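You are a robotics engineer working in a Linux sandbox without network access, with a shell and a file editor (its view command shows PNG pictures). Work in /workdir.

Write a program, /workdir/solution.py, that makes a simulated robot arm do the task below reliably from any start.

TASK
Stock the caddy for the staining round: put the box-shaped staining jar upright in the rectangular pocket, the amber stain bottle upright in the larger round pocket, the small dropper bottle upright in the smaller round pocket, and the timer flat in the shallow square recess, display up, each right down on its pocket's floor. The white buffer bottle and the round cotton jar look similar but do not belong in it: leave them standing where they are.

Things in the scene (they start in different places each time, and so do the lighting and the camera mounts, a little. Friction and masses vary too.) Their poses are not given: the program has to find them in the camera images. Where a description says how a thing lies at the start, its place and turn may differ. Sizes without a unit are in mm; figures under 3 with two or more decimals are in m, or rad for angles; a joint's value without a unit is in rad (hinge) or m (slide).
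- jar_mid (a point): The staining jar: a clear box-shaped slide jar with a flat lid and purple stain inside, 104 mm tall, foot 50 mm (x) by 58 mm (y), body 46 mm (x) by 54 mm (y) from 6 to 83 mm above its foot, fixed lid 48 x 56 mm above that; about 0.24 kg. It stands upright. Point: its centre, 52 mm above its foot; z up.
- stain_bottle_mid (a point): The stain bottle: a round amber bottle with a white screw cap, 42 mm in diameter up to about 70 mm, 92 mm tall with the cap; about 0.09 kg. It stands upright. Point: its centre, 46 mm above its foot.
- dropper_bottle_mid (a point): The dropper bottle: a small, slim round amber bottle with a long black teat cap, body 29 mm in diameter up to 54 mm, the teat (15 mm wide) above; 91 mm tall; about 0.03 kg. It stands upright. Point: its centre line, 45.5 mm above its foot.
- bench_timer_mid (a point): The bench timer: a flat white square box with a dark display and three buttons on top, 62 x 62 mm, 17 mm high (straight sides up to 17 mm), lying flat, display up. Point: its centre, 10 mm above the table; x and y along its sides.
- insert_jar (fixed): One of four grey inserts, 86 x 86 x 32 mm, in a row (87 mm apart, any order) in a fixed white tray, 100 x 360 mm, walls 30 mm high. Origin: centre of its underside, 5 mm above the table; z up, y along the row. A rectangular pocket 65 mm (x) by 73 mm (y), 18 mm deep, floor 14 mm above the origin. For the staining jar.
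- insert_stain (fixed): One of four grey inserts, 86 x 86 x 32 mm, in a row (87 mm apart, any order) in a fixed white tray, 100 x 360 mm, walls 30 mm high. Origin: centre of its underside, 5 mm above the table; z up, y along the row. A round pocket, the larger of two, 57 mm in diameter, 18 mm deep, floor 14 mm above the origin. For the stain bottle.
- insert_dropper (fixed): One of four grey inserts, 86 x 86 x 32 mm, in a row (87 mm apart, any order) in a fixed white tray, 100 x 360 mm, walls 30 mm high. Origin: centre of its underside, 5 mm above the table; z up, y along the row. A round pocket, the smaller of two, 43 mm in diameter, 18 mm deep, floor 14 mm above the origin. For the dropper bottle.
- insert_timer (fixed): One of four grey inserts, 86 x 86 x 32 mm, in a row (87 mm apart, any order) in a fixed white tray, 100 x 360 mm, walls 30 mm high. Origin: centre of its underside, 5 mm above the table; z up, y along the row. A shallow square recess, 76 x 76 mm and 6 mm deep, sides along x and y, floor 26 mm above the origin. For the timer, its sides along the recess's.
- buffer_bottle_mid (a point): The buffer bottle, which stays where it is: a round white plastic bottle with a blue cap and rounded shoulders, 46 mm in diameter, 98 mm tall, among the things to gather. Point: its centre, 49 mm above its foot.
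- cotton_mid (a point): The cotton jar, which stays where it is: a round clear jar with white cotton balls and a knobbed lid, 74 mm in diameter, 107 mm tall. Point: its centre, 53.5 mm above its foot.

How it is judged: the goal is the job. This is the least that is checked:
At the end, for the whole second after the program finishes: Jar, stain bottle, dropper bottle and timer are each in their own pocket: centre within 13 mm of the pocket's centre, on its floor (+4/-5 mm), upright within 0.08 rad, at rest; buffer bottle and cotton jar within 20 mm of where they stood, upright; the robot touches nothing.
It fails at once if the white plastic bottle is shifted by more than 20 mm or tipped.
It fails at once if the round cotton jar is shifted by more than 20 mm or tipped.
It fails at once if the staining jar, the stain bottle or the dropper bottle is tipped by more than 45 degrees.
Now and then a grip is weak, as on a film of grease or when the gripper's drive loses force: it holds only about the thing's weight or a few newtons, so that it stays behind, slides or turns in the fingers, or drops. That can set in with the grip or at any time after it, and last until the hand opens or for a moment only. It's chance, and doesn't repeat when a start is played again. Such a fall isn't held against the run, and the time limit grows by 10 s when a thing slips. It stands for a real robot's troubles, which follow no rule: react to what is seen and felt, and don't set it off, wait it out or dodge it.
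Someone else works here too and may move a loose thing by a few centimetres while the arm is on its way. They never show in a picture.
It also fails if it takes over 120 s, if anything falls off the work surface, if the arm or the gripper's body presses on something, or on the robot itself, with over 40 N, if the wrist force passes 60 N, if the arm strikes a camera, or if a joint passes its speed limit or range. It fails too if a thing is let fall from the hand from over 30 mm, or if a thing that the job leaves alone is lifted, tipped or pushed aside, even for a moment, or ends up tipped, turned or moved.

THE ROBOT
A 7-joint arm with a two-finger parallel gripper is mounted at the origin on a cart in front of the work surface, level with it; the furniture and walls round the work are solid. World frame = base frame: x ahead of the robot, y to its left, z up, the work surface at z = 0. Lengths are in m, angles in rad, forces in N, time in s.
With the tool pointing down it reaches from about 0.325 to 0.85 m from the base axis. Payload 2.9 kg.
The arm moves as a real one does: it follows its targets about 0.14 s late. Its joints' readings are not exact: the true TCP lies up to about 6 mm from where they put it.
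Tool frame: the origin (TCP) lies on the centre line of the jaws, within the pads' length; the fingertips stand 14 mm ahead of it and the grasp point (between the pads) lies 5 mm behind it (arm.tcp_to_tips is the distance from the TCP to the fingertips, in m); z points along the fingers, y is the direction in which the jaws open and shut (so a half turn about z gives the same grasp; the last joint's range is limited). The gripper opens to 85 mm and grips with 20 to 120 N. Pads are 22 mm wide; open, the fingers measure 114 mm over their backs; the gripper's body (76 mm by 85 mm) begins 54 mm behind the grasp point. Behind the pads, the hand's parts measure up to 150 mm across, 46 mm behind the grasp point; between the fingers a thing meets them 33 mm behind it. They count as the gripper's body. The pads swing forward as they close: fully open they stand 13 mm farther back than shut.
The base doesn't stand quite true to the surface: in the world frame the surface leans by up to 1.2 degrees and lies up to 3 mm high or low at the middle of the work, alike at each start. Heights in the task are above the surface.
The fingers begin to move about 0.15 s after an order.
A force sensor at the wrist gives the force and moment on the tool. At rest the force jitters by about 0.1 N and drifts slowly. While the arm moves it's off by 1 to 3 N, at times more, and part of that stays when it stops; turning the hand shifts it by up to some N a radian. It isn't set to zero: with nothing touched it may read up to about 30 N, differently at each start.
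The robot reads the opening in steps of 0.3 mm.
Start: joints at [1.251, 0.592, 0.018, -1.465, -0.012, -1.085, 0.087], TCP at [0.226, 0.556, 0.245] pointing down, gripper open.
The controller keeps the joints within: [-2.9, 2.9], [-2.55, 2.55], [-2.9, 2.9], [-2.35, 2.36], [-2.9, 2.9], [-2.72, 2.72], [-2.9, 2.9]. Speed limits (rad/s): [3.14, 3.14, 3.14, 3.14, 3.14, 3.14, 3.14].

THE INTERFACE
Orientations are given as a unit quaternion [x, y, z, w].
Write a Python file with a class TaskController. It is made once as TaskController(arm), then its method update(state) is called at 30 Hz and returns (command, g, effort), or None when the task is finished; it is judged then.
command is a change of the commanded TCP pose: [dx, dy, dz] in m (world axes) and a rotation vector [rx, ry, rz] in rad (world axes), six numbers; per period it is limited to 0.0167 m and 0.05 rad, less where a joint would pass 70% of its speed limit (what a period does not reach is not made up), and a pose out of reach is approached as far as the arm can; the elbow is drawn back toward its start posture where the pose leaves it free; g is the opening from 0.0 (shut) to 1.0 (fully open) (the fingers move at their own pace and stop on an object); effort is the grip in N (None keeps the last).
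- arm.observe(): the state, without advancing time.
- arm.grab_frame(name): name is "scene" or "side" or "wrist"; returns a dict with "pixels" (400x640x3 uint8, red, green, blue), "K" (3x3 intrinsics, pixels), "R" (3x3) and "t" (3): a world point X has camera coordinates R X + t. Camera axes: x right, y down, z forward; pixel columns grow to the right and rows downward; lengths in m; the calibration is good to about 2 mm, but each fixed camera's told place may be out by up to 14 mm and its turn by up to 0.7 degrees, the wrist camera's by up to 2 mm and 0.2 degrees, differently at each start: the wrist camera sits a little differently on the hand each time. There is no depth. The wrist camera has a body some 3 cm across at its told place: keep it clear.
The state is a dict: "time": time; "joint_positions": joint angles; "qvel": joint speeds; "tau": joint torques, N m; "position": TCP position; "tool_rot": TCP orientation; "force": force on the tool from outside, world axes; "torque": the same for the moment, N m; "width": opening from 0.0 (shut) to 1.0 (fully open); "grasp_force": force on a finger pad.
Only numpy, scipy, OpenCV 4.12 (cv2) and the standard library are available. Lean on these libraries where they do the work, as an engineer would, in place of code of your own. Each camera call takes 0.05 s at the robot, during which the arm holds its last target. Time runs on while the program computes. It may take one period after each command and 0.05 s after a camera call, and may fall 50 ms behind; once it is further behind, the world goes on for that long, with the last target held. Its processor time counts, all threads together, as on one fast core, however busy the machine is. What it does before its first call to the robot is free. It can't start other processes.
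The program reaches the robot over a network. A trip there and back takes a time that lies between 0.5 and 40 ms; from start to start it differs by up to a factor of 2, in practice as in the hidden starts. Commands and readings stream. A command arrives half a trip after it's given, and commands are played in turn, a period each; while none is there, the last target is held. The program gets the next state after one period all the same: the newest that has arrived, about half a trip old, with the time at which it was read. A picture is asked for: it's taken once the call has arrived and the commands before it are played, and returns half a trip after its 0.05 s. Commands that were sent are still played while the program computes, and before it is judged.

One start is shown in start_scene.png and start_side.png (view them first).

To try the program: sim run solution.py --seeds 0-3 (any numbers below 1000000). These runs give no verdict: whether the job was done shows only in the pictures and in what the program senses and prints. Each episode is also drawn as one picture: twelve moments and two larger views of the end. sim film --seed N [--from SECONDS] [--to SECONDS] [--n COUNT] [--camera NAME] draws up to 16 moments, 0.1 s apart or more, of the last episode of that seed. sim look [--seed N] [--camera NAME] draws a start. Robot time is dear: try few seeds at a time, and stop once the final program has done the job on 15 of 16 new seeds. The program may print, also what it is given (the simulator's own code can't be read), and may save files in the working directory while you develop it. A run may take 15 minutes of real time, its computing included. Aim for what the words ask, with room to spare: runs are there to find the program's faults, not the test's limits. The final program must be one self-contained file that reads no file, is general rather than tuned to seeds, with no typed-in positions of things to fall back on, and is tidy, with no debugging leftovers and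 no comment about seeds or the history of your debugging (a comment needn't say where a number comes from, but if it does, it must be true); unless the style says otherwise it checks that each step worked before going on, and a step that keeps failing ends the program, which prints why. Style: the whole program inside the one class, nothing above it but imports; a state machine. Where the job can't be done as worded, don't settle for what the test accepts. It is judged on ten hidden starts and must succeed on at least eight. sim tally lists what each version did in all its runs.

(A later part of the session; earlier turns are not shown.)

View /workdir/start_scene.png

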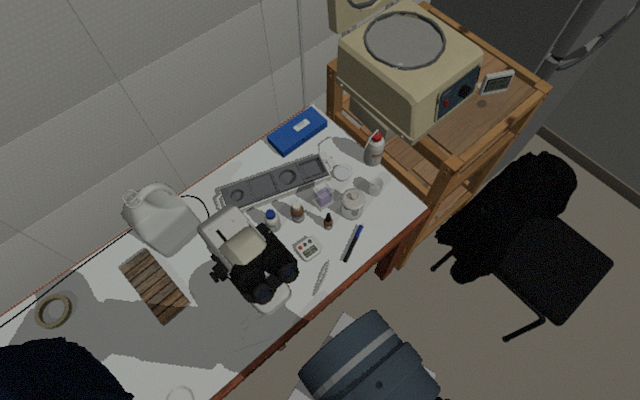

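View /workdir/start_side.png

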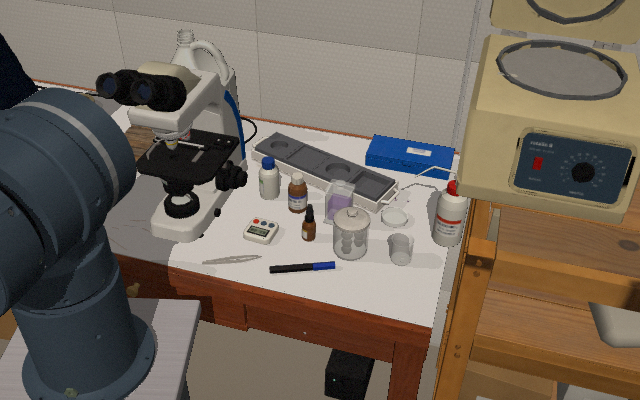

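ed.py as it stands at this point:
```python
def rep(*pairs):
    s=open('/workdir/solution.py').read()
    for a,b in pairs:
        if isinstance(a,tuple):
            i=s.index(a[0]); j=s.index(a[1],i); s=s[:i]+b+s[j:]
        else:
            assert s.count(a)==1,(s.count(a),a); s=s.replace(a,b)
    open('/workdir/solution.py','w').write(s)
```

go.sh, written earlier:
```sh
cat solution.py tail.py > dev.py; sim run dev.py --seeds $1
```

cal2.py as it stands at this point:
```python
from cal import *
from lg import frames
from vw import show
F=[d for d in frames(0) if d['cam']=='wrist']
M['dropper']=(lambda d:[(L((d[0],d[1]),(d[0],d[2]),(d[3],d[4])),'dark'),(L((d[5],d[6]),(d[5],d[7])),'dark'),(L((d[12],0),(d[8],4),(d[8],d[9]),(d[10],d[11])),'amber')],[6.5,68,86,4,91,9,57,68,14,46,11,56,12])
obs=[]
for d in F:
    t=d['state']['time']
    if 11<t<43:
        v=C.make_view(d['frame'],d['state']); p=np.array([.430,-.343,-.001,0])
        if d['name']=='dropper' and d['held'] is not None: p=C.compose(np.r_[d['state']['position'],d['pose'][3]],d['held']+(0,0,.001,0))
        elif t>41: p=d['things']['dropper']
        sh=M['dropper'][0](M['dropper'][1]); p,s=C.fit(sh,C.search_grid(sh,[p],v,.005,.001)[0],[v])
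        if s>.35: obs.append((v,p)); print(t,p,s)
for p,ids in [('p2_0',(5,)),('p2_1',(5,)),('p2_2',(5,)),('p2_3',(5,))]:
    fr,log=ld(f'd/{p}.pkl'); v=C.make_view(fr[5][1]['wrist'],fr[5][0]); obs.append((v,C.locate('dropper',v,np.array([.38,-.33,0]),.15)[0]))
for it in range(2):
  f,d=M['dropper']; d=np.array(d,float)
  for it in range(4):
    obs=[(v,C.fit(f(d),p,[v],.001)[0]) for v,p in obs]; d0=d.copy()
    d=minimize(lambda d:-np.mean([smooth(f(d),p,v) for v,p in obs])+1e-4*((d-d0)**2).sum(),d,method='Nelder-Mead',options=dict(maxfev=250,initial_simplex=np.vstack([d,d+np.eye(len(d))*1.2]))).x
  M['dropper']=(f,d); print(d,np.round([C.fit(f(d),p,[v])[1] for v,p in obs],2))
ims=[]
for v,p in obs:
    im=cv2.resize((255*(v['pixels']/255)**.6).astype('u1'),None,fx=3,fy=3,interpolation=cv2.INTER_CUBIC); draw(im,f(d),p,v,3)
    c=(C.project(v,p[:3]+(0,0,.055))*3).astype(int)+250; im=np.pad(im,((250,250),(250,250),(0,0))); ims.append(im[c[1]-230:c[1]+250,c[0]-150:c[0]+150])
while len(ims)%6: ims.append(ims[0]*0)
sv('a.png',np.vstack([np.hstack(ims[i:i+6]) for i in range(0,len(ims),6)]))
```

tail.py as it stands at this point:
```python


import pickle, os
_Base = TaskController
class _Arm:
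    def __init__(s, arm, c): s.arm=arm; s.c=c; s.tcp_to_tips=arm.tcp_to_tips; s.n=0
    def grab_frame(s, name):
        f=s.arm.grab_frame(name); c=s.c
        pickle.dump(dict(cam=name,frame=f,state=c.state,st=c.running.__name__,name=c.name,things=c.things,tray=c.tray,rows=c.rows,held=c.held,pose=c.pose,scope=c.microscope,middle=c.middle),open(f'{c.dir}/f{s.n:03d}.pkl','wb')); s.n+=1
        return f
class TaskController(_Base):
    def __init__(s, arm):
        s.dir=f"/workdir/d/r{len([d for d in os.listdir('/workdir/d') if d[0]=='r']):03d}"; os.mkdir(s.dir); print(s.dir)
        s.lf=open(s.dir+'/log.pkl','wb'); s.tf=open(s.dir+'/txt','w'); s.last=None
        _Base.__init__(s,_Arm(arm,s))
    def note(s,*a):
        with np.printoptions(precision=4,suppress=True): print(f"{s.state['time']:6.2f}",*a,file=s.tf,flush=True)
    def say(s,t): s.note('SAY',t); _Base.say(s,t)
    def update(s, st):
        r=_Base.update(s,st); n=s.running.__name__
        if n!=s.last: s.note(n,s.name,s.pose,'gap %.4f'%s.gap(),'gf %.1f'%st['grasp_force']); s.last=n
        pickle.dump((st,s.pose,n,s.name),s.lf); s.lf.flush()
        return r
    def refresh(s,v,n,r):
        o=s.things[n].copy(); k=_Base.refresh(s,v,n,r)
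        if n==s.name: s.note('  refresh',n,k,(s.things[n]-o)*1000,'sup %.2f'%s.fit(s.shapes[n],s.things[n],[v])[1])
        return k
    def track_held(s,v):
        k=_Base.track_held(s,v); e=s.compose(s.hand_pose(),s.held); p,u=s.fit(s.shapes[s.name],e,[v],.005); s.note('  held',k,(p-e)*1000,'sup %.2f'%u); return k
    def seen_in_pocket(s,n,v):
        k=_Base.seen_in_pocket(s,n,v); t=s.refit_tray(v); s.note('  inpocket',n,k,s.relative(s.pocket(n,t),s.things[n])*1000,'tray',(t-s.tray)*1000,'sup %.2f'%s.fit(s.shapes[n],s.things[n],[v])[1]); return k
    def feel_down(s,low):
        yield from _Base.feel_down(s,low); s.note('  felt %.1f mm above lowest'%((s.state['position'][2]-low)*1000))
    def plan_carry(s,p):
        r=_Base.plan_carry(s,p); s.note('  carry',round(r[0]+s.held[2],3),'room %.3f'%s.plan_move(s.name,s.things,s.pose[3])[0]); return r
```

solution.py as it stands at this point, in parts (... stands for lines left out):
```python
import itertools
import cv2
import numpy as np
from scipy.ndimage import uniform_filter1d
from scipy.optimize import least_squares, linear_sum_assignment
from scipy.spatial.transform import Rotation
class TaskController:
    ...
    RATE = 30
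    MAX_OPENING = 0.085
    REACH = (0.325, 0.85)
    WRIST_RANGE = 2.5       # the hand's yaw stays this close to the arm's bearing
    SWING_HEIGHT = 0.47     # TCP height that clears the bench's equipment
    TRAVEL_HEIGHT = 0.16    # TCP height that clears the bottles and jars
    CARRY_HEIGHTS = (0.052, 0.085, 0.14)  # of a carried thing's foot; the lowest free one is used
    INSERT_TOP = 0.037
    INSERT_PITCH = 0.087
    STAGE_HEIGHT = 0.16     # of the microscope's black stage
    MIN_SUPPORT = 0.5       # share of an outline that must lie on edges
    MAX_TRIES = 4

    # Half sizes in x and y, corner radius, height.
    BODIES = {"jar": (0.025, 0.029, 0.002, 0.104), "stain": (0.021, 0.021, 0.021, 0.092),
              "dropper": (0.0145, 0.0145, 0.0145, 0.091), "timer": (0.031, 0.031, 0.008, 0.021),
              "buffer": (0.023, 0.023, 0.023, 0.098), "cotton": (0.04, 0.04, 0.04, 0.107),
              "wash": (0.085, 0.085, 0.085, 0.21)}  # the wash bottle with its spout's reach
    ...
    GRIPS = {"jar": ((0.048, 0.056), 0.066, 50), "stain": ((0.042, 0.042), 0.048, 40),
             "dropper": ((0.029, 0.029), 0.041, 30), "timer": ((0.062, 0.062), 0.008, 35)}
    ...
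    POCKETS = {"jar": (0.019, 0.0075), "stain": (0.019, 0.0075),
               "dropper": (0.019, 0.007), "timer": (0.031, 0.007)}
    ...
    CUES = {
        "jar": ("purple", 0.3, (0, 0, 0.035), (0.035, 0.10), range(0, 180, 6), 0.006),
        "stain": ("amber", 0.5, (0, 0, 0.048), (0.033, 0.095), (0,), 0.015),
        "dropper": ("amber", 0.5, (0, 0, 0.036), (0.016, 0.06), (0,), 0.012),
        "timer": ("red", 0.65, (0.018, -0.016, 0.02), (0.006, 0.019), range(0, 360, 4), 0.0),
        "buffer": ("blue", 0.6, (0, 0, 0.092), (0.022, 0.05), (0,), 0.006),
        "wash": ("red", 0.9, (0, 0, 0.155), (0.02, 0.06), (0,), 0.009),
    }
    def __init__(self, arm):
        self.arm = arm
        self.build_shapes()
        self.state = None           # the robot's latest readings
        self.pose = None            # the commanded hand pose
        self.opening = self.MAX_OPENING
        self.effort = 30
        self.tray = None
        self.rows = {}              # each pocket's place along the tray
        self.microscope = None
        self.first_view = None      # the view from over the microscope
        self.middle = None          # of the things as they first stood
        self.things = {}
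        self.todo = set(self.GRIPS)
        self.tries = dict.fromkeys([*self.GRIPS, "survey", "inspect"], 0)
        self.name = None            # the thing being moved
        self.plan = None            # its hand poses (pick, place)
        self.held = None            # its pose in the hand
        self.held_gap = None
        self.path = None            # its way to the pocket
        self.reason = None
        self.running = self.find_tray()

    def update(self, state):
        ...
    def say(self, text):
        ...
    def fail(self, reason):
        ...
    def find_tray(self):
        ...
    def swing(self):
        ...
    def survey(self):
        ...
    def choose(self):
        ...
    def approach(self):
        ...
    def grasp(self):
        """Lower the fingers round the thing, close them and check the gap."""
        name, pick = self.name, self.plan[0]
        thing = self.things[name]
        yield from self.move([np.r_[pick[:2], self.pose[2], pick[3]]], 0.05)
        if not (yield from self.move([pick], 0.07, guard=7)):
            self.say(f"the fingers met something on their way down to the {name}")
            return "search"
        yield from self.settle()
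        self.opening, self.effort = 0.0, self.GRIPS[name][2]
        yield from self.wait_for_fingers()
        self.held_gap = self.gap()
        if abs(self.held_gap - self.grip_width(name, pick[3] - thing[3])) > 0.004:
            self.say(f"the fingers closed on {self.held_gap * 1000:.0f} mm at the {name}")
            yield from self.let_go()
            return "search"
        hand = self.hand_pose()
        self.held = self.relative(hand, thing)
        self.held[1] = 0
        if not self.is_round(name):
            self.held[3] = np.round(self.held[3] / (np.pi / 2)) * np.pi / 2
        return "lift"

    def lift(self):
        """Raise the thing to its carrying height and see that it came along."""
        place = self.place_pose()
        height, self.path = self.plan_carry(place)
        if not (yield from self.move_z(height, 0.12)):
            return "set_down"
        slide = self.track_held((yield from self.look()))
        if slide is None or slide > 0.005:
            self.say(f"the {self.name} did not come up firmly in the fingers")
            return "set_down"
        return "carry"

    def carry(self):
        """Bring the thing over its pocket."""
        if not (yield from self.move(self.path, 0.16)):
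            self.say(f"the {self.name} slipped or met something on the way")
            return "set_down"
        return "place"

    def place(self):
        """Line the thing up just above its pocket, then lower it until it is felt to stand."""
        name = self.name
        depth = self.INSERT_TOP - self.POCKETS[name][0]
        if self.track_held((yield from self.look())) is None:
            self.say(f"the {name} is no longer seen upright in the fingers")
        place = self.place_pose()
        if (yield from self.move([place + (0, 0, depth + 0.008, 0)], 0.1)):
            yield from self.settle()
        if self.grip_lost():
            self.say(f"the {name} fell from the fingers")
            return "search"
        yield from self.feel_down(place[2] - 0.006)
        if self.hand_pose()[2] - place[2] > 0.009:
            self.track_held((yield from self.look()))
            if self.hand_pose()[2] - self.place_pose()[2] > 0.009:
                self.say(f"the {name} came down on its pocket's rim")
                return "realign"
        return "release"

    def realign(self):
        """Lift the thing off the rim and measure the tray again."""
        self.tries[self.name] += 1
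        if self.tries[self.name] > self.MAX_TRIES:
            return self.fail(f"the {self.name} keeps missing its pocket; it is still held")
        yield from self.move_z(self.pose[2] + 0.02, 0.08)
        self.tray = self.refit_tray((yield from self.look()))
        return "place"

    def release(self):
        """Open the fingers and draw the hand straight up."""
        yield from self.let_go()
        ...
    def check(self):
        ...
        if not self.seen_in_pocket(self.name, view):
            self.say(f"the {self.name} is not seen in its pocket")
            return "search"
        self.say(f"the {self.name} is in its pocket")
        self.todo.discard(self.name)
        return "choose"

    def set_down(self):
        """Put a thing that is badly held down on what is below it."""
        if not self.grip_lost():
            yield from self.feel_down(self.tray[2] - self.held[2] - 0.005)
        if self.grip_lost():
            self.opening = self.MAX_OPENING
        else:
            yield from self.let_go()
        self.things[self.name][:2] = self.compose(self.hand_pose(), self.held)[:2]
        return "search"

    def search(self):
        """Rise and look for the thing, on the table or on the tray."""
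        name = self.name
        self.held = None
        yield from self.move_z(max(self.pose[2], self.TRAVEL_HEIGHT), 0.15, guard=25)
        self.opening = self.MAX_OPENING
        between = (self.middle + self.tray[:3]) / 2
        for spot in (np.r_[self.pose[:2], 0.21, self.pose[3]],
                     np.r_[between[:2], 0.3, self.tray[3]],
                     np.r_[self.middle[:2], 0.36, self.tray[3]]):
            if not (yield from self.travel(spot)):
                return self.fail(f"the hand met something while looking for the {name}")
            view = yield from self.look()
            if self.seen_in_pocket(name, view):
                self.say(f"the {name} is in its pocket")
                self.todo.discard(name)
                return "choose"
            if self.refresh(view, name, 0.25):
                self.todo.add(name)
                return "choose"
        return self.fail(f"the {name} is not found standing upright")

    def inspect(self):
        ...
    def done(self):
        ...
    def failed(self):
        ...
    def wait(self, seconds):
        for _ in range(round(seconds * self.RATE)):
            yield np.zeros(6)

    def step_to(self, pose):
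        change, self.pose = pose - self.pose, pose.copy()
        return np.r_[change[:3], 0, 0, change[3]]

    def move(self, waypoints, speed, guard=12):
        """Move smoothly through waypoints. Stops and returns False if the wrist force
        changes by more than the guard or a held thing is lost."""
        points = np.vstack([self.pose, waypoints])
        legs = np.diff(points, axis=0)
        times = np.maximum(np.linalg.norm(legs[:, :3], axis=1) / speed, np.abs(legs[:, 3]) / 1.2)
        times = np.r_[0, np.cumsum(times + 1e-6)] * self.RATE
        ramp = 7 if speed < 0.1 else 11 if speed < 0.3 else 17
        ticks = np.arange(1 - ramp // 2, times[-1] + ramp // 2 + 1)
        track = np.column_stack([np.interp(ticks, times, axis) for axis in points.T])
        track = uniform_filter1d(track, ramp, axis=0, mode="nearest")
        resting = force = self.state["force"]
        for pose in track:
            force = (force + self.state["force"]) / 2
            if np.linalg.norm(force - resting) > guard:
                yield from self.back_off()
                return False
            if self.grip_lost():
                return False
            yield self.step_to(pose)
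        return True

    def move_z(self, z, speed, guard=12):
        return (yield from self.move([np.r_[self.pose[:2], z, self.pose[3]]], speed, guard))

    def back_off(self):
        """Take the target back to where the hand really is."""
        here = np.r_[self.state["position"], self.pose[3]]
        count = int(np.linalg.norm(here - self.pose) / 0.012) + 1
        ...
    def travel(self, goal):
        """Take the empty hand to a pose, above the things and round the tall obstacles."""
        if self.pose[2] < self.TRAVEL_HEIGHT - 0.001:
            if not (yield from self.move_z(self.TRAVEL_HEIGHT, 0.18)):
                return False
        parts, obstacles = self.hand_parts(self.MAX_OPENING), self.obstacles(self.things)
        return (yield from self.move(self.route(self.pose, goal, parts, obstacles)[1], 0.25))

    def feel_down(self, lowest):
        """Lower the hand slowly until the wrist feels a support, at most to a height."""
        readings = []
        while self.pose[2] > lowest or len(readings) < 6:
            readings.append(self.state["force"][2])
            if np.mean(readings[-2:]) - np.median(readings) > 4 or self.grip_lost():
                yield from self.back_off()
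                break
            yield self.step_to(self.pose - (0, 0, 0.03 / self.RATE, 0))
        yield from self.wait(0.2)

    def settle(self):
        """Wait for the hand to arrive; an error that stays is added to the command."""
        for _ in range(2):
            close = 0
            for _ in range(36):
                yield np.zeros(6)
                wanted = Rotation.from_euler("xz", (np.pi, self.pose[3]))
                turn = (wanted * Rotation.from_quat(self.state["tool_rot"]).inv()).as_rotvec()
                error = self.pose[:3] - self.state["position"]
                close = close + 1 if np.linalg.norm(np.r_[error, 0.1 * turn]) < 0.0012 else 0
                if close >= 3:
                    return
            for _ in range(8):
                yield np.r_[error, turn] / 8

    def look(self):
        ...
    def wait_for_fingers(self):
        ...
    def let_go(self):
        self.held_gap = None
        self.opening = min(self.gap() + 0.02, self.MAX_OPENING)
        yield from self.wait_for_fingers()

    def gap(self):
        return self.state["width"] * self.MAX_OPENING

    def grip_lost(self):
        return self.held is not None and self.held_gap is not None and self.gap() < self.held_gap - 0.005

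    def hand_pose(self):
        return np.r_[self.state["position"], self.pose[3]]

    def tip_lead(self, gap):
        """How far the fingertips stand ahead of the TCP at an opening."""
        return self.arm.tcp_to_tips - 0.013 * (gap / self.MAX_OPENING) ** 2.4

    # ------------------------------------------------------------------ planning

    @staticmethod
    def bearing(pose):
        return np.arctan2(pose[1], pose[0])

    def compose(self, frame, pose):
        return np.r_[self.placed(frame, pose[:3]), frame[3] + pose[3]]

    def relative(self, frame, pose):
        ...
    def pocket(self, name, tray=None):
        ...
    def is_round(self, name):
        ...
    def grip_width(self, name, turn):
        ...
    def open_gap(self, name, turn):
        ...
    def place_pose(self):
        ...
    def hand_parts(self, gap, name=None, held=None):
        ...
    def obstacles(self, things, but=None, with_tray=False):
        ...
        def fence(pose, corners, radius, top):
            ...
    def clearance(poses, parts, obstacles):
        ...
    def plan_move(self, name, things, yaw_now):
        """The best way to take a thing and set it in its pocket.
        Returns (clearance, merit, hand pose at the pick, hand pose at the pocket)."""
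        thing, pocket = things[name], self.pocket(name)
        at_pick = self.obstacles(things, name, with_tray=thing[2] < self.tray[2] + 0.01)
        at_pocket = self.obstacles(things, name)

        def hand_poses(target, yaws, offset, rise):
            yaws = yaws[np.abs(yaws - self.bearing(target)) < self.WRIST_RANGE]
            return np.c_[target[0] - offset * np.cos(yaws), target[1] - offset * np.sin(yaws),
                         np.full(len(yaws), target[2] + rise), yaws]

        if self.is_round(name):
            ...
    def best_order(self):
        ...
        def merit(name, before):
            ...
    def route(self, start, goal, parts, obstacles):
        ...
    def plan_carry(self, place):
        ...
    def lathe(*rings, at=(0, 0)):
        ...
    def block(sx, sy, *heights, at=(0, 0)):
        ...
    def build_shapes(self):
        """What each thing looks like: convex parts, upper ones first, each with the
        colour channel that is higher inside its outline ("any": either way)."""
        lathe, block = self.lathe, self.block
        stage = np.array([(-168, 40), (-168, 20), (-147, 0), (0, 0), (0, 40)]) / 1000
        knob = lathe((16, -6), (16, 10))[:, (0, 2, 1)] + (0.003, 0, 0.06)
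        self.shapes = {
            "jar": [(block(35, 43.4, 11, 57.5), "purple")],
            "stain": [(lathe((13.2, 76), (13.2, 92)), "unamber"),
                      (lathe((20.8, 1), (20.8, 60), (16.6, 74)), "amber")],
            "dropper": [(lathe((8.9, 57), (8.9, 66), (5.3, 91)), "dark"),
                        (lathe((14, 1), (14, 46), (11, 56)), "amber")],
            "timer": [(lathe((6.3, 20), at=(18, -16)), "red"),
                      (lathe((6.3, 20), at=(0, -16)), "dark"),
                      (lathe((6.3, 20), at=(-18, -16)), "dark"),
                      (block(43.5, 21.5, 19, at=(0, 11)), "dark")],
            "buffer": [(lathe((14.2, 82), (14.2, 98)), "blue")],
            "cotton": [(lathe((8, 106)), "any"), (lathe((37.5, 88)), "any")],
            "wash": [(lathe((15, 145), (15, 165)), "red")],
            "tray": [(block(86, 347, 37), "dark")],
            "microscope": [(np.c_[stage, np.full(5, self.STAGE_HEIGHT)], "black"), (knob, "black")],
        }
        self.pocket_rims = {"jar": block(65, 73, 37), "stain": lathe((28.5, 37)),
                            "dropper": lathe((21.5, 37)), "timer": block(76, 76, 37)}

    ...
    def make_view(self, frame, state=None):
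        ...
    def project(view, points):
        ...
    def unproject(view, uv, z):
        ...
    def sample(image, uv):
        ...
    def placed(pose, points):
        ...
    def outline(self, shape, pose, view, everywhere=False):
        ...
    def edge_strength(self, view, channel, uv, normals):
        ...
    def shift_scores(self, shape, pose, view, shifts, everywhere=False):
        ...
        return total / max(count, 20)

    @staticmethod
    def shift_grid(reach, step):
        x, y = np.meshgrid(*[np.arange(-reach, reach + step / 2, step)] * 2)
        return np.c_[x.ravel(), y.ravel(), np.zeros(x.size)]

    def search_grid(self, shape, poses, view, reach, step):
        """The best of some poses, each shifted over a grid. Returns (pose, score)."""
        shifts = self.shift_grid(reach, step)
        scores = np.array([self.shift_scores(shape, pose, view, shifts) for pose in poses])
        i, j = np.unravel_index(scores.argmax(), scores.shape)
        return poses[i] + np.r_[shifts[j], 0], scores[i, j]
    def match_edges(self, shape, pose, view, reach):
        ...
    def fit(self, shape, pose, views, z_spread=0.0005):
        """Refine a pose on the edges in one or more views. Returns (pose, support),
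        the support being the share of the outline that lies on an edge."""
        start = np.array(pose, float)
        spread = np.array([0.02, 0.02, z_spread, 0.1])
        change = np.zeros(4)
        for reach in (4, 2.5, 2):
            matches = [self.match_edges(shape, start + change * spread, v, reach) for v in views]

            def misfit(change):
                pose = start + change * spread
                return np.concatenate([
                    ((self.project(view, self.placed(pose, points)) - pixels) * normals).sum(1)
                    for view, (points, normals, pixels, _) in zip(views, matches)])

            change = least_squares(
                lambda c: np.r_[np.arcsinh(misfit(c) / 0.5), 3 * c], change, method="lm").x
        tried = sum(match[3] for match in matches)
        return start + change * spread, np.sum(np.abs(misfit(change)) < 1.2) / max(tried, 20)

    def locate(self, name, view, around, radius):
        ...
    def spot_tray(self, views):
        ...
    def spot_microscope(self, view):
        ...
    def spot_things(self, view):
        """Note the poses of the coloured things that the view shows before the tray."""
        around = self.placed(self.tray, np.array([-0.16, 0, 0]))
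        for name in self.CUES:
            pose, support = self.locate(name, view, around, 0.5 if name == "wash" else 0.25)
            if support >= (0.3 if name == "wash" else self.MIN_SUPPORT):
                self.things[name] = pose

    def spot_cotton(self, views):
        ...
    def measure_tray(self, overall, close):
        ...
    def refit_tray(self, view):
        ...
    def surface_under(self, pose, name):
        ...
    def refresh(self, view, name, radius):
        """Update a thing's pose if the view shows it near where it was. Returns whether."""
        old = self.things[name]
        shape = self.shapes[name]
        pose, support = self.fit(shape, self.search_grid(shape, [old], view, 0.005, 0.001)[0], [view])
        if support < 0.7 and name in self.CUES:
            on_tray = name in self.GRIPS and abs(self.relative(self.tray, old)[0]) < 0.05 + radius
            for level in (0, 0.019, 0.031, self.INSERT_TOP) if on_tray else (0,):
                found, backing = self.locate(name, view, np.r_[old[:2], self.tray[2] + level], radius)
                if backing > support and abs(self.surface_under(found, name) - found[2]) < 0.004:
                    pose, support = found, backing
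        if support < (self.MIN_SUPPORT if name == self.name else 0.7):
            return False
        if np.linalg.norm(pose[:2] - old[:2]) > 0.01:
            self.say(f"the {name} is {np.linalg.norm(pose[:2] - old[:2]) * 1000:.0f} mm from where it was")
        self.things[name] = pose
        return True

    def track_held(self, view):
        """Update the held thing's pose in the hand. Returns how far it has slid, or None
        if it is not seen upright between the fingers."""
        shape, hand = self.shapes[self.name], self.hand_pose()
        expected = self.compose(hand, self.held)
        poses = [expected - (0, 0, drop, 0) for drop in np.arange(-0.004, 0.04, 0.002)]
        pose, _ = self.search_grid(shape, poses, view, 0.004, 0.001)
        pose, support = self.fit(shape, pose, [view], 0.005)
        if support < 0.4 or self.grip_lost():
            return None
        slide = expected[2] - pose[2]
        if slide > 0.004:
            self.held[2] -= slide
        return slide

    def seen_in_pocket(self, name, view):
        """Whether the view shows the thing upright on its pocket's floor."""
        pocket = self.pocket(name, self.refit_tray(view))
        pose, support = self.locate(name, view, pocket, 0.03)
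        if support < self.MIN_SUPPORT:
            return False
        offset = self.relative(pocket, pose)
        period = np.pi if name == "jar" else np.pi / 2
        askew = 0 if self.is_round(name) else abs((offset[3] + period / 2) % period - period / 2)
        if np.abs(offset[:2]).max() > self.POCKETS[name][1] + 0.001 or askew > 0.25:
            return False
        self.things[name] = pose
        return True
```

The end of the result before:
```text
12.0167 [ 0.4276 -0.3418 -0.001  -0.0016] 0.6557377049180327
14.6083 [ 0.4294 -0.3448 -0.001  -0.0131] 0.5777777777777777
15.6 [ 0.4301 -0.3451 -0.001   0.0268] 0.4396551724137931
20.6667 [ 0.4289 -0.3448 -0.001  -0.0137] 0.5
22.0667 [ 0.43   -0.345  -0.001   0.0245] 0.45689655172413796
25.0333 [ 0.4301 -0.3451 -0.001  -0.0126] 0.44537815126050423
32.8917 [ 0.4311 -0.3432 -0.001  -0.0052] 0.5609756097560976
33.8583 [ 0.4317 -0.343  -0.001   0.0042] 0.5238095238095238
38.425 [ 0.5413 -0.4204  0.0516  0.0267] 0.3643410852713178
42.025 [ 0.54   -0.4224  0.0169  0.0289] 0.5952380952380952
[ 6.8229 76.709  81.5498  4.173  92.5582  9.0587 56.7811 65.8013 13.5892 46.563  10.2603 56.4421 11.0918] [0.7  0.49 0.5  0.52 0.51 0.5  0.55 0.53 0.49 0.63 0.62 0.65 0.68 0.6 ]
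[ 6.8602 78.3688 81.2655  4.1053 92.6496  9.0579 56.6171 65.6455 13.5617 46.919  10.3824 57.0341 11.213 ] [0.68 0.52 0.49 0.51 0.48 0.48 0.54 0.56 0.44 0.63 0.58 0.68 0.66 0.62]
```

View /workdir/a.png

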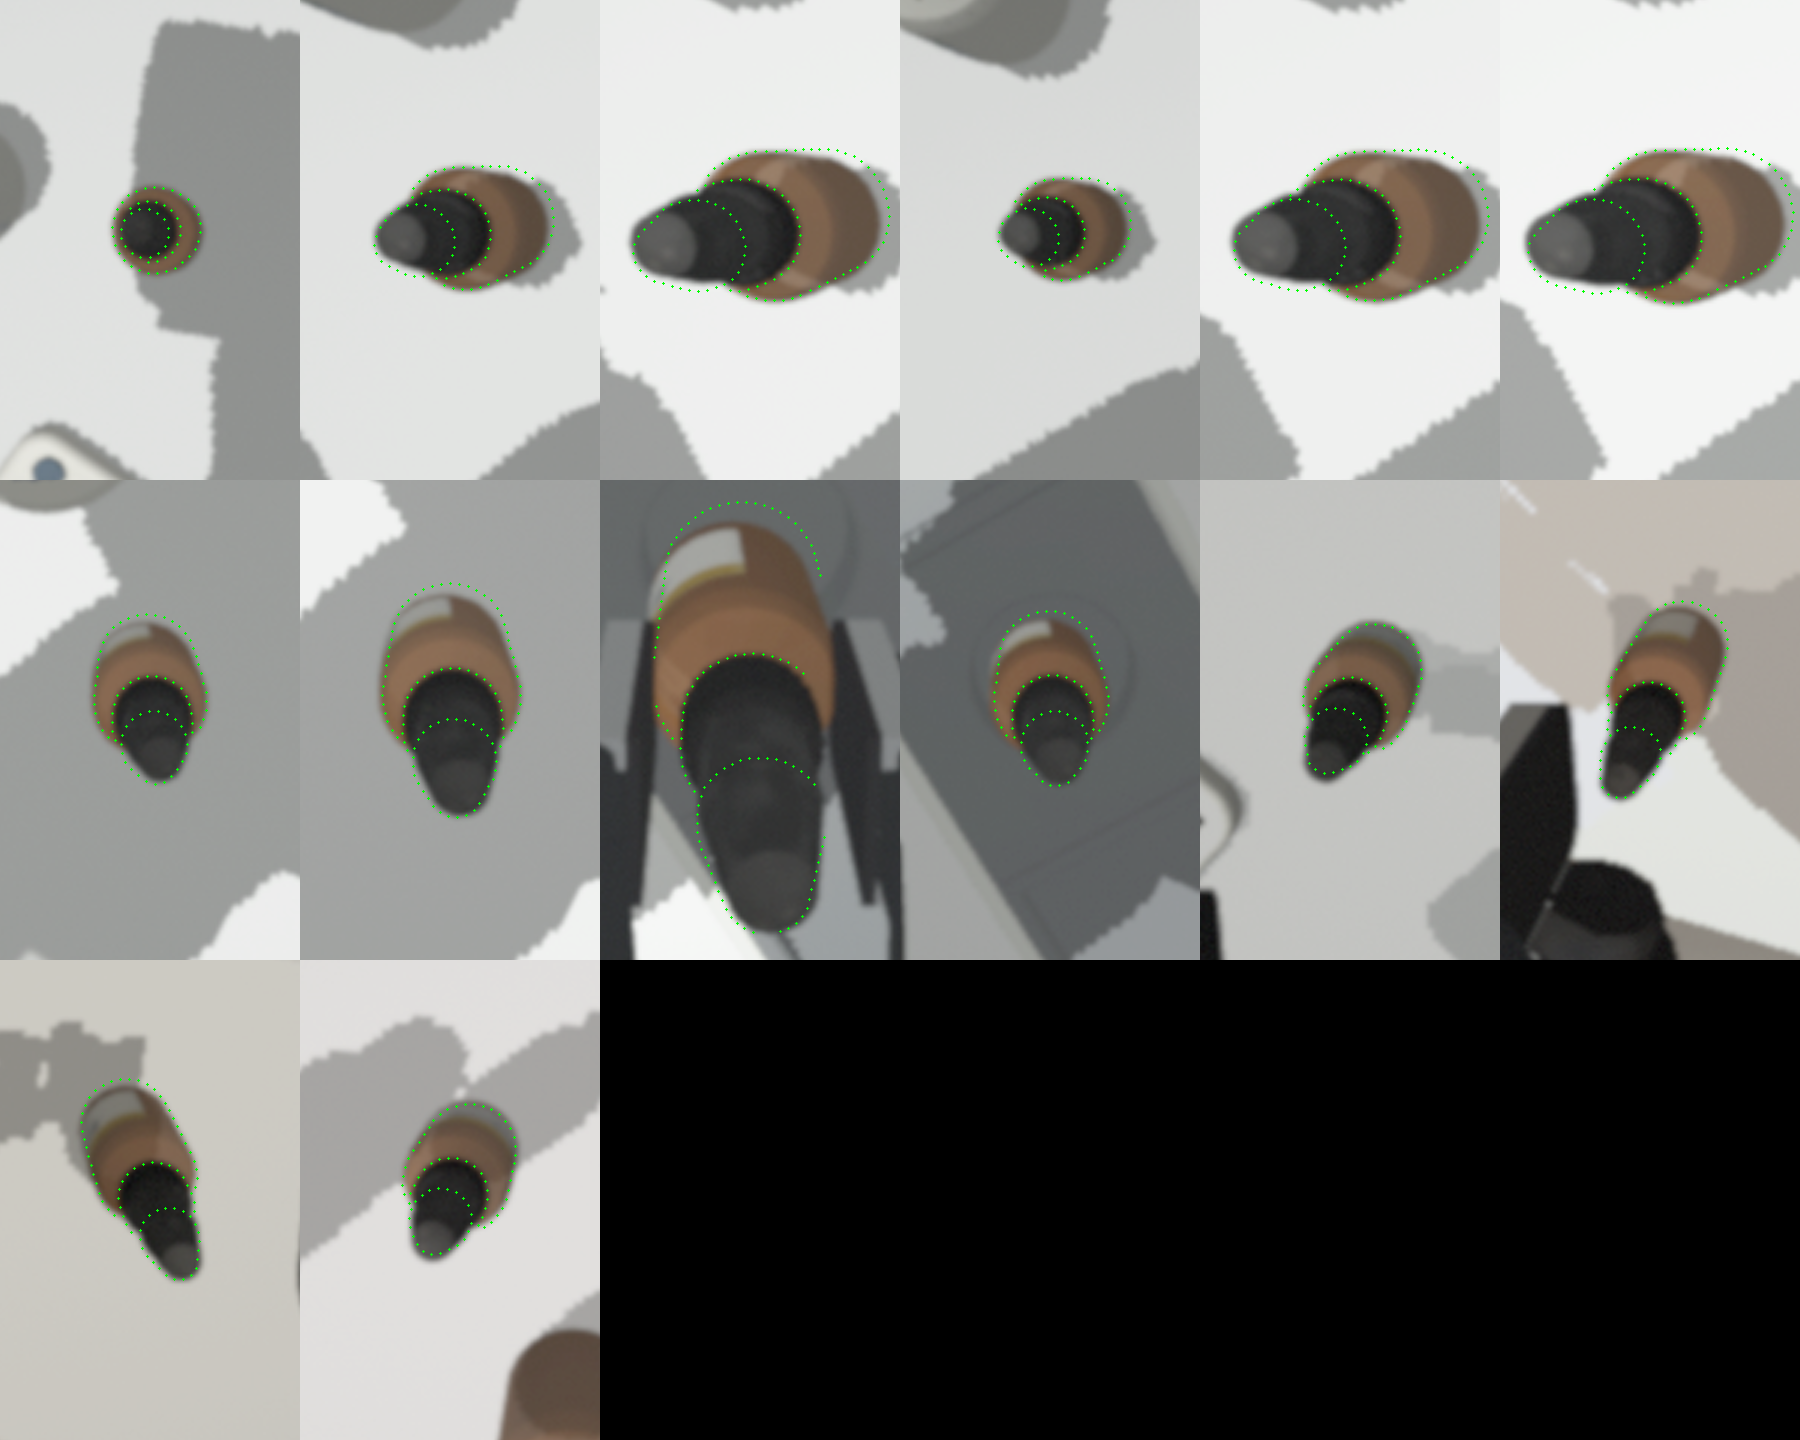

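```bash
cd /workdir; python3 - <<'E'
s=open('cal2.py').read()
a=s.index("M['dropper']=(lambda");b=s.index("obs=[]")
s=s[:a]+"M['dropper']=(lambda d:[(L((d[0],d[1]),(d[0],d[2]),(d[3],d[4]),(3,d[11])),'dark'),(L((d[5],d[6]),(d[7],d[8]),(d[9],d[10])),'amber')],[9,57,62,5.5,88,13.3,11,14.2,46,11,56,92])\n"+s[b:]
s=s.replace("s>.35","s>.25")
open('cal2.py','w').write(s)
E
OMP_NUM_THREADS=1 python3 cal2.py
```

View /workdir/a.png

```text
12.0167 [ 0.4276 -0.3421 -0.001  -0.0046] 0.7843137254901961
14.6083 [ 0.4292 -0.3448 -0.001  -0.0094] 0.7534246575342466
15.6 [ 0.43   -0.3448 -0.001  -0.0065] 0.4842105263157895
20.6667 [ 0.4287 -0.3448 -0.001   0.0096] 0.7457627118644068
22.0667 [ 0.4301 -0.3449 -0.001  -0.0107] 0.49473684210526314
25.0333 [ 0.4301 -0.3449 -0.001  -0.0278] 0.48484848484848486
32.8917 [ 0.431  -0.3433 -0.001  -0.0089] 0.7910447761194029
33.8583 [ 0.4317 -0.3432 -0.001  -0.0007] 0.6744186046511628
36.9917 [ 0.4339 -0.344   0.0506  0.0084] 0.4842105263157895
38.425 [ 0.5414 -0.4204  0.0517  0.0033] 0.5157894736842106
42.025 [ 0.5399 -0.4224  0.0169  0.012 ] 0.8695652173913043
[ 9.0656 57.1996 63.8513  4.8493 91.7457 12.0154  9.0413 14.0594 44.103  10.8642 57.3261 93.2162] [0.69 0.69 0.67 0.77 0.66 0.67 0.75 0.77 0.65 0.62 0.9  0.68 0.88 0.78 0.68]
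[ 9.0866 57.4131 64.6633  4.5468 91.7992 11.97    9.0587 14.0295 43.9475 10.8322 58.175  93.7486] [0.69 0.72 0.67 0.77 0.68 0.64 0.76 0.72 0.62 0.68 0.86 0.65 0.84 0.76 0.64]
```

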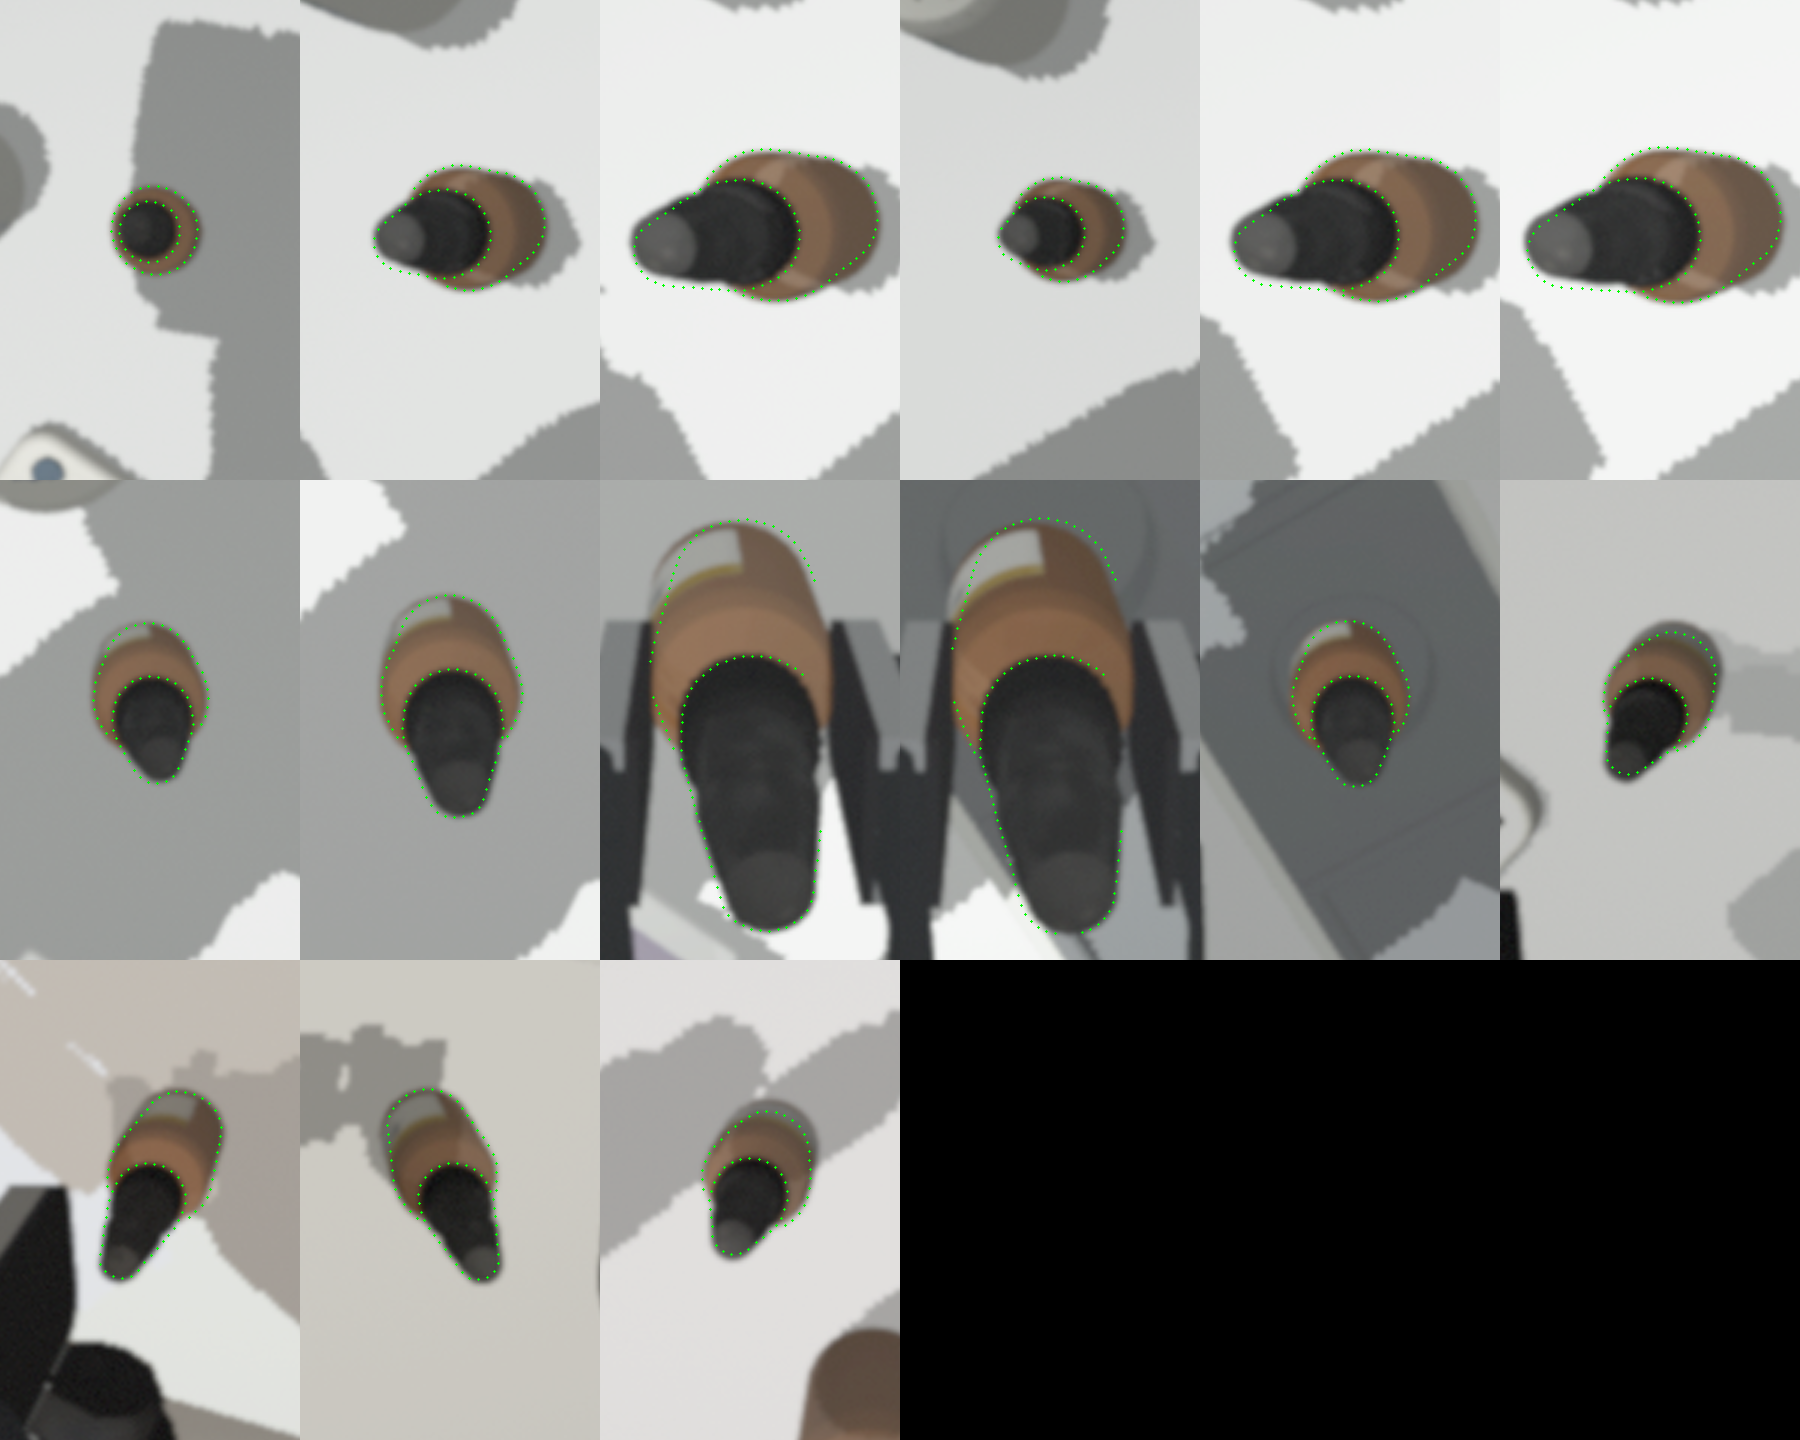

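```bash
cd /workdir; python3 - <<'E'
from ed import rep
rep(('''[(lathe((8.9, 57), (8.9, 66), (5.3, 91)), "dark"),
                        (lathe((14, 1), (14, 46), (11, 56)), "amber")]''','''[(lathe((9.1, 57.4), (9.1, 64), (4.8, 92)), "dark"),
                        (lathe((12.5, 7), (14, 44), (10.8, 57.5)), "amber")]'''),
('MIN_SUPPORT = 0.5 ','MIN_SUPPORT = 0.45'),
('''        return start + change * spread, np.sum(np.abs(misfit(change)) < 1.2) / max(tried, 20)''',
'''        distance = np.linalg.norm(views[0]["eye"] - self.placed(start, shape[0][0].mean(0)))
        on_edge = np.abs(misfit(change)) < max(1.2, 0.0008 * views[0]["K"][0, 0] / distance)
        return start + change * spread, on_edge.sum() / max(tried, 20)'''),
('''        if abs(self.held_gap - self.grip_width(name, pick[3] - thing[3])) > 0.004:''',
'''        if not -0.0055 < self.held_gap - self.grip_width(name, pick[3] - thing[3]) < 0.003:'''),
(('    def lift(self)','    def realign'),'''    def lift(self):
        """Raise the thing to its carrying height, seeing on the way that it comes along."""
        height, self.path = self.plan_carry(self.place_pose())
        # Closing presses the thing on the table, so the force changes as it comes free.
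        for z, guard in ((self.pose[2] + 0.015, 40), (height, 12)):
            if not (yield from self.move_z(z, 0.12, guard, until=self.grip_failing)):
                self.say(f"the grip on the {self.name} gave way while lifting")
                return "set_down"
            slide = self.track_held((yield from self.look()))
            if slide is None or slide > 0.005:
                self.say(f"the {self.name} did not come up firmly in the fingers")
                return "set_down"
        return "carry"

    def carry(self):
        """Bring the thing over its pocket. If the grip fails, stop where it can be set down."""
        def give_up():
            return self.grip_lost() or (self.grip_failing() and self.free_below())

        if not (yield from self.move(self.path, 0.16, until=give_up)):
            self.say(f"the {self.name} slipped or met something on the way")
            return "set_down"
        return "place"

    def place(self):
        """Line the thing up just above its pocket, then lower it until it is felt to stand."""
        name = self.name
        depth = self.INSERT_TOP - self.POCKETS[name][0]
        seen = self.track_held((yield from self.look())) is not None
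        place = self.place_pose()
        above = place[2] + depth + 0.007 if seen else self.pose[2]
        if (yield from self.move([np.r_[place[:2], above, place[3]]], 0.09, 6, self.grip_lost)):
            yield from self.settle()
        if not self.grip_lost():
            yield from self.feel_down(place[2] - 0.006)
        if self.grip_lost():
            self.say(f"the {name} slipped over its pocket")
            return "set_down"
        if self.pose[2] - place[2] > 0.6 * depth + 0.001:
            self.track_held((yield from self.look()))
            if self.pose[2] - self.place_pose()[2] > 0.6 * depth + 0.001:
                self.say(f"the {name} came down on its pocket's rim")
                return "realign"
        return "release"

'''),
(('    def set_down','    def search'),'''    def set_down(self):
        """Put a thing that is badly held down on what is below it."""
        seen = self.track_held((yield from self.look())) is not None
        thing = self.compose(self.hand_pose(), self.held)
        if self.gap() > 0.008:
            standing = self.surface_under(thing, self.name) - self.held[2]
            if seen and self.pose[2] > standing + 0.012:
                yield from self.move_z(standing + 0.008, 0.06, guard=6)
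                yield from self.wait(0.25)
            yield from self.feel_down(standing - 0.004)
            yield from self.let_go()
        self.things[self.name] = np.r_[thing[:2], self.surface_under(thing, self.name), thing[3]]
        return "search"

'''),
('def move(self, waypoints, speed, guard=12):','def move(self, waypoints, speed, guard=12, until=None):'),
('changes by more than the guard or a held thing is lost."""','changes by more than the guard or the condition `until` comes true."""'),
('''            if self.grip_lost():
                return False
            yield self.step_to(pose)''','''            if until is not None and until():
                return False
            yield self.step_to(pose)'''),
('''guard=12):
        return (yield from self.move([np.r_[self.pose[:2], z, self.pose[3]]], speed, guard))''','''guard=12, until=None):
        return (yield from self.move([np.r_[self.pose[:2], z, self.pose[3]]], speed, guard, until))'''),
(('    def feel_down','    def settle'),'''    def feel_down(self, lowest):
        """Lower the hand slowly until the wrist feels a support, at most to a height."""
        readings = []
        for _ in range(round((self.pose[2] - lowest) / self.TOUCH_SPEED * self.RATE) + 6):
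            readings.append(self.state["force"][2])
            if readings[-1] - np.median(readings) > 3 or self.gap() < 0.008:
                yield from self.back_off()
                yield self.step_to(self.pose + (0, 0, 0.0004, 0))
                break
            drop = np.clip(self.pose[2] - lowest, 0, self.TOUCH_SPEED / self.RATE)
            yield self.step_to(self.pose - (0, 0, drop, 0))
        yield from self.wait(0.1)

'''),
('''    INSERT_TOP =''','''    TOUCH_SPEED = 0.014
    INSERT_TOP ='''),
(('    def grip_lost','    def hand_pose'),'''    def grip_lost(self):
        """The fingers have closed further: the thing is gone, or held by its cap only."""
        return self.gap() < self.held_gap - 0.005

    def grip_failing(self):
        return self.grip_lost() or self.state["grasp_force"] < 0.4 * self.GRIPS[self.name][2]

    def free_below(self):
        """Whether the held thing could be set down on the table where it is going now."""
        down = np.r_[self.pose[:2], self.tray[2] - self.held[2], self.pose[3]]
        room = self.clearance(down[None], self.hand_parts(self.held_gap + 0.02, self.name, self.held),
                              self.obstacles(self.things, self.name, with_tray=True))
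        return room[0] > 0.012 and self.relative(self.tray, down)[0] < -0.05

'''),
('''        self.held_gap = None
        self.opening = min''','''        self.opening = min'''),
('if support < 0.4 or self.grip_lost():','if support < 0.4:'),
(('    def seen_in_pocket','        self.things[name] = pose\n        return True\n' ),'''    def seen_in_pocket(self, name, view):
        """Whether the view shows the thing upright on its pocket's floor."""
        pose, support = self.locate(name, view, self.pocket(name), 0.03)
        if support < self.MIN_SUPPORT:
            return False
        offsets = [self.relative(self.pocket(name, tray), pose)
                   for tray in (self.tray, self.refit_tray(view))]
        period = np.pi if name == "jar" else np.pi / 2
        askew = 0 if self.is_round(name) else abs((offsets[0][3] + period / 2) % period - period / 2)
        # The timer could rest with one edge on its shallow rim, so it must be well inside.
        limit = self.POCKETS[name][1] + (-0.001 - 0.025 * askew if name == "timer" else 0.001)
        if min(np.abs(offset[:2]).max() for offset in offsets) > limit or askew > 0.3:
            return False
'''))
E
sed -i 's/s.relative(s.pocket(n,t),s.things\[n\])\*1000/s.relative(s.pocket(n),s.things[n])*1000/' tail.py
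sh go.sh 0-1; cat d/r001/txt d/r002/txt
```

```text
seed 0: stopped at 70.39 s: the arm or the gripper's body pressed on something with over 40 N (arm wrist1 on microscope_c17) (70.39 s, 2.6 s of it while the program computed)
  peaks (forces smoothed over 0.04 s; joint_speed as a share of its limit): {'wrist_N': 15.25, 'joint_speed': 0.4}
  printed:
    /workdir/d/r002
      27.8 s  the stain is in its pocket
      36.0 s  the dropper did not come up firmly in the fingers
      50.8 s  the dropper is in its pocket
      66.1 s  the jar is in its pocket
seed 1: ran (29.27 s, 4.45 s of it while the program computed)
  peaks (forces smoothed over 0.04 s; joint_speed as a share of its limit): {'wrist_N': 2.62, 'joint_speed': 0.23}
  printed:
    /workdir/d/r001
      27.2 s  giving up: the tray or one of the things was not found
seed 0 drawn, picture: /workdir/pics/film_9_0.png
seed 1 drawn, picture: /workdir/pics/film_9_1.png
2 run
  0.00 find_tray None [0.2236 0.5518 0.2374 1.1851] gap 0.0849 gf 0.0
  2.44 swing None [0.2243 0.5514 0.47   1.1838] gap 0.0849 gf 0.0
  7.11 survey None [ 0.4643 -0.2104  0.4697 -0.4245] gap 0.0849 gf 0.0
 27.18 SAY giving up: the tray or one of the things was not found
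 27.18 failed None [ 0.3746 -0.3187  0.259  -0.4866] gap 0.0849 gf 0.0
  0.00 find_tray None [0.2236 0.5518 0.2374 1.1851] gap 0.0849 gf 0.0
  2.45 swing None [0.2243 0.5514 0.47   1.1837] gap 0.0849 gf 0.0
  7.12 survey None [ 0.4529 -0.2191  0.4696 -0.4508] gap 0.0849 gf 0.0
 12.17 choose stain [ 0.3593 -0.3329  0.268  -0.612 ] gap 0.0849 gf 0.0
 12.98 approach stain [ 0.3595 -0.3333  0.2676 -0.6083] gap 0.0849 gf 0.0
 14.68   refresh stain True [-0.3284 -2.0329  0.1073 -5.9716] sup 0.90
 15.62   refresh stain True [ 0.1383  0.0087  0.1834 -8.9531] sup 0.94
 15.62 grasp stain [ 0.4117 -0.4284  0.1141  0.4352] gap 0.0720 gf 0.0
 17.82   carry 0.05 room 0.015
 17.82 lift stain [ 0.4118 -0.4283  0.0582  0.4352] gap 0.0393 gf 41.4
 18.58   held 0.0007013773126924826 [ 0.221  -1.56   -0.5875 -3.6575] sup 0.87
 19.52   held 0.0007372029709008174 [ 0.2955 -1.5709 -0.4085 -2.7808] sup 0.88
 19.52 carry stain [ 0.4122 -0.4281  0.1093  0.4352] gap 0.0393 gf 40.5
 21.65 place stain [ 0.6385 -0.2782  0.1093  0.4352] gap 0.0393 gf 40.5
 21.85   held -6.274318358562986e-05 [ 0.6189 -1.5487  0.1648  1.0955] sup 0.91
 26.24   felt 4.6 mm above lowest
 26.24 release stain [ 0.6392 -0.2785  0.0753  0.4352] gap 0.0393 gf 41.8
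 27.64 check stain [ 0.6392 -0.2785  0.175   0.4352] gap 0.0593 gf 0.0
 27.84   inpocket stain True [  3.1203  -0.2957  -0.0106 598.5997] tray [ 0.9521 -5.9197  0.0766 -4.0085] sup 0.87
 27.84 SAY the stain is in its pocket
 27.84 choose dropper [ 0.6392 -0.2785  0.175   0.4352] gap 0.0593 gf 0.0
 27.99 approach dropper [ 0.6386 -0.2788  0.1749  0.4352] gap 0.0593 gf 0.0
 29.43   refresh dropper True [ 1.7577  0.9213 -0.0018  0.148 ] sup 0.77
 30.36   refresh dropper True [ 0.6416  0.211  -0.0083 -1.5995] sup 0.83
 30.36 grasp dropper [ 0.4309 -0.3436  0.113   0.4352] gap 0.0591 gf 0.0
 35.29   carry 0.05 room 0.014
 35.29 lift dropper [ 0.4315 -0.3434  0.0523  0.4352] gap 0.0253 gf 29.7
 35.96   held 0.011127520492667176 [-0.2182 -0.9498 -2.3328  2.7898] sup 0.33
 35.96 SAY the dropper did not come up firmly in the fingers
 35.96 set_down dropper [ 0.4315 -0.3434  0.067   0.4352] gap 0.0253 gf 29.5
 36.23   held -0.00021692279512792187 [ 0.0568 -0.7828 -1.9019  2.9401] sup 0.34
 37.12   felt 0.7 mm above lowest
 37.62 search dropper [ 0.4315 -0.3434  0.0602  0.4352] gap 0.0453 gf 0.0
 39.46   inpocket dropper False [-134.2319    1.0951  -19.      594.615 ] tray [  2.1516  -1.472   -0.1804 -11.2593] sup 0.75
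 39.46   refresh dropper True [ 0.0001 -1.9435  0.0069 -0.3136] sup 0.75
 39.46 choose dropper [ 0.4315 -0.3434  0.21    0.4352] gap 0.0849 gf 0.0
 39.56 approach dropper [ 0.4314 -0.3434  0.2095  0.4352] gap 0.0849 gf 0.0
 40.76   refresh dropper True [ 1.1918  0.3427  0.015  -2.4202] sup 0.85
 40.76 grasp dropper [ 0.4298 -0.3443  0.113   0.4352] gap 0.0591 gf 0.0
 42.95   carry 0.05 room 0.014
 42.95 lift dropper [ 0.4309 -0.344   0.0524  0.4352] gap 0.0253 gf 29.8
 43.72   held -0.0022138755602323056 [ 2.8166 -0.6606  1.8991 -9.8694] sup 0.51
 44.65   held -0.0020564127230984497 [  2.3038  -0.9728   0.7134 -14.5197] sup 0.60
 44.65 carry dropper [ 0.4313 -0.3443  0.1043  0.4352] gap 0.0253 gf 29.5
 45.88 place dropper [ 0.5389 -0.4204  0.1043  0.4352] gap 0.0253 gf 29.5
 46.08   held -0.0027091393435607902 [ 1.1705 -0.4297  0.6563  1.5391] sup 0.44
 49.15   felt 5.2 mm above lowest
 49.15 release dropper [ 0.5386 -0.4201  0.071   0.4352] gap 0.0253 gf 31.8
 50.58 check dropper [ 0.5386 -0.4201  0.175   0.4352] gap 0.0453 gf 0.0
 50.82   inpocket dropper True [  0.5744  -0.6652  -0.0307 599.8823] tray [ 0.658  -2.297  -0.5304 11.2459] sup 0.88
 50.82 SAY the dropper is in its pocket
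 50.82 choose jar [ 0.5386 -0.4201  0.175   0.4352] gap 0.0453 gf 0.0
 50.92 approach jar [ 0.5379 -0.4199  0.175   0.438 ] gap 0.0453 gf 0.0
 52.58   refresh jar True [ 3.4589  2.1975  0.132  -7.3175] sup 0.82
 53.47   refresh jar True [ 0.5012 -0.2123  0.2869 -1.5563] sup 0.88
 53.47 grasp jar [ 0.3055 -0.364   0.126   1.3255] gap 0.0849 gf 0.0
 55.47   carry 0.138 room 0.010
 55.47 lift jar [ 0.3059 -0.3641  0.0739  1.3241] gap 0.0541 gf 54.1
 56.27   held -0.0022646765946579273 [ 0.7046  0.1982  2.3371 14.0408] sup 0.90
 57.93   held -0.002318424184263951 [ 0.6899  0.2261  2.3295 14.6406] sup 0.89
 57.93 carry jar [ 0.3064 -0.3641  0.2133  1.3208] gap 0.0544 gf 29.7
 60.13 place jar [ 0.5898 -0.3498  0.2133 -0.612 ] gap 0.0544 gf 30.1
 60.80   held -0.0019335019891981997 [-0.5852 -0.4637  1.9883 15.3135] sup 0.91
 64.57   felt 4.0 mm above lowest
 64.57 release jar [ 0.5894 -0.3495  0.0918 -0.612 ] gap 0.0544 gf 31.5
 65.87 check jar [ 0.5894 -0.3495  0.175  -0.612 ] gap 0.0744 gf 0.0
 66.07   inpocket jar True [  -1.0613   -1.9666   -0.0769 3151.0823] tray [ 0.6603 -1.2918 -0.2302  1.4778] sup 0.86
 66.07 SAY the jar is in its pocket
 66.07 choose timer [ 0.5894 -0.3495  0.175  -0.612 ] gap 0.0744 gf 0.0
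 66.17 approach timer [ 0.5887 -0.3492  0.175  -0.614 ] gap 0.0744 gf 0.0
 67.70   refresh timer True [-0.637   2.1324  0.0859 -9.3053] sup 1.00
 69.10   refresh timer True [0.2156 0.1169 0.7277 3.9977] sup 1.00
 69.10 grasp timer [ 0.3666 -0.2577  0.0433 -1.2491] gap 0.0849 gf 0.0
```

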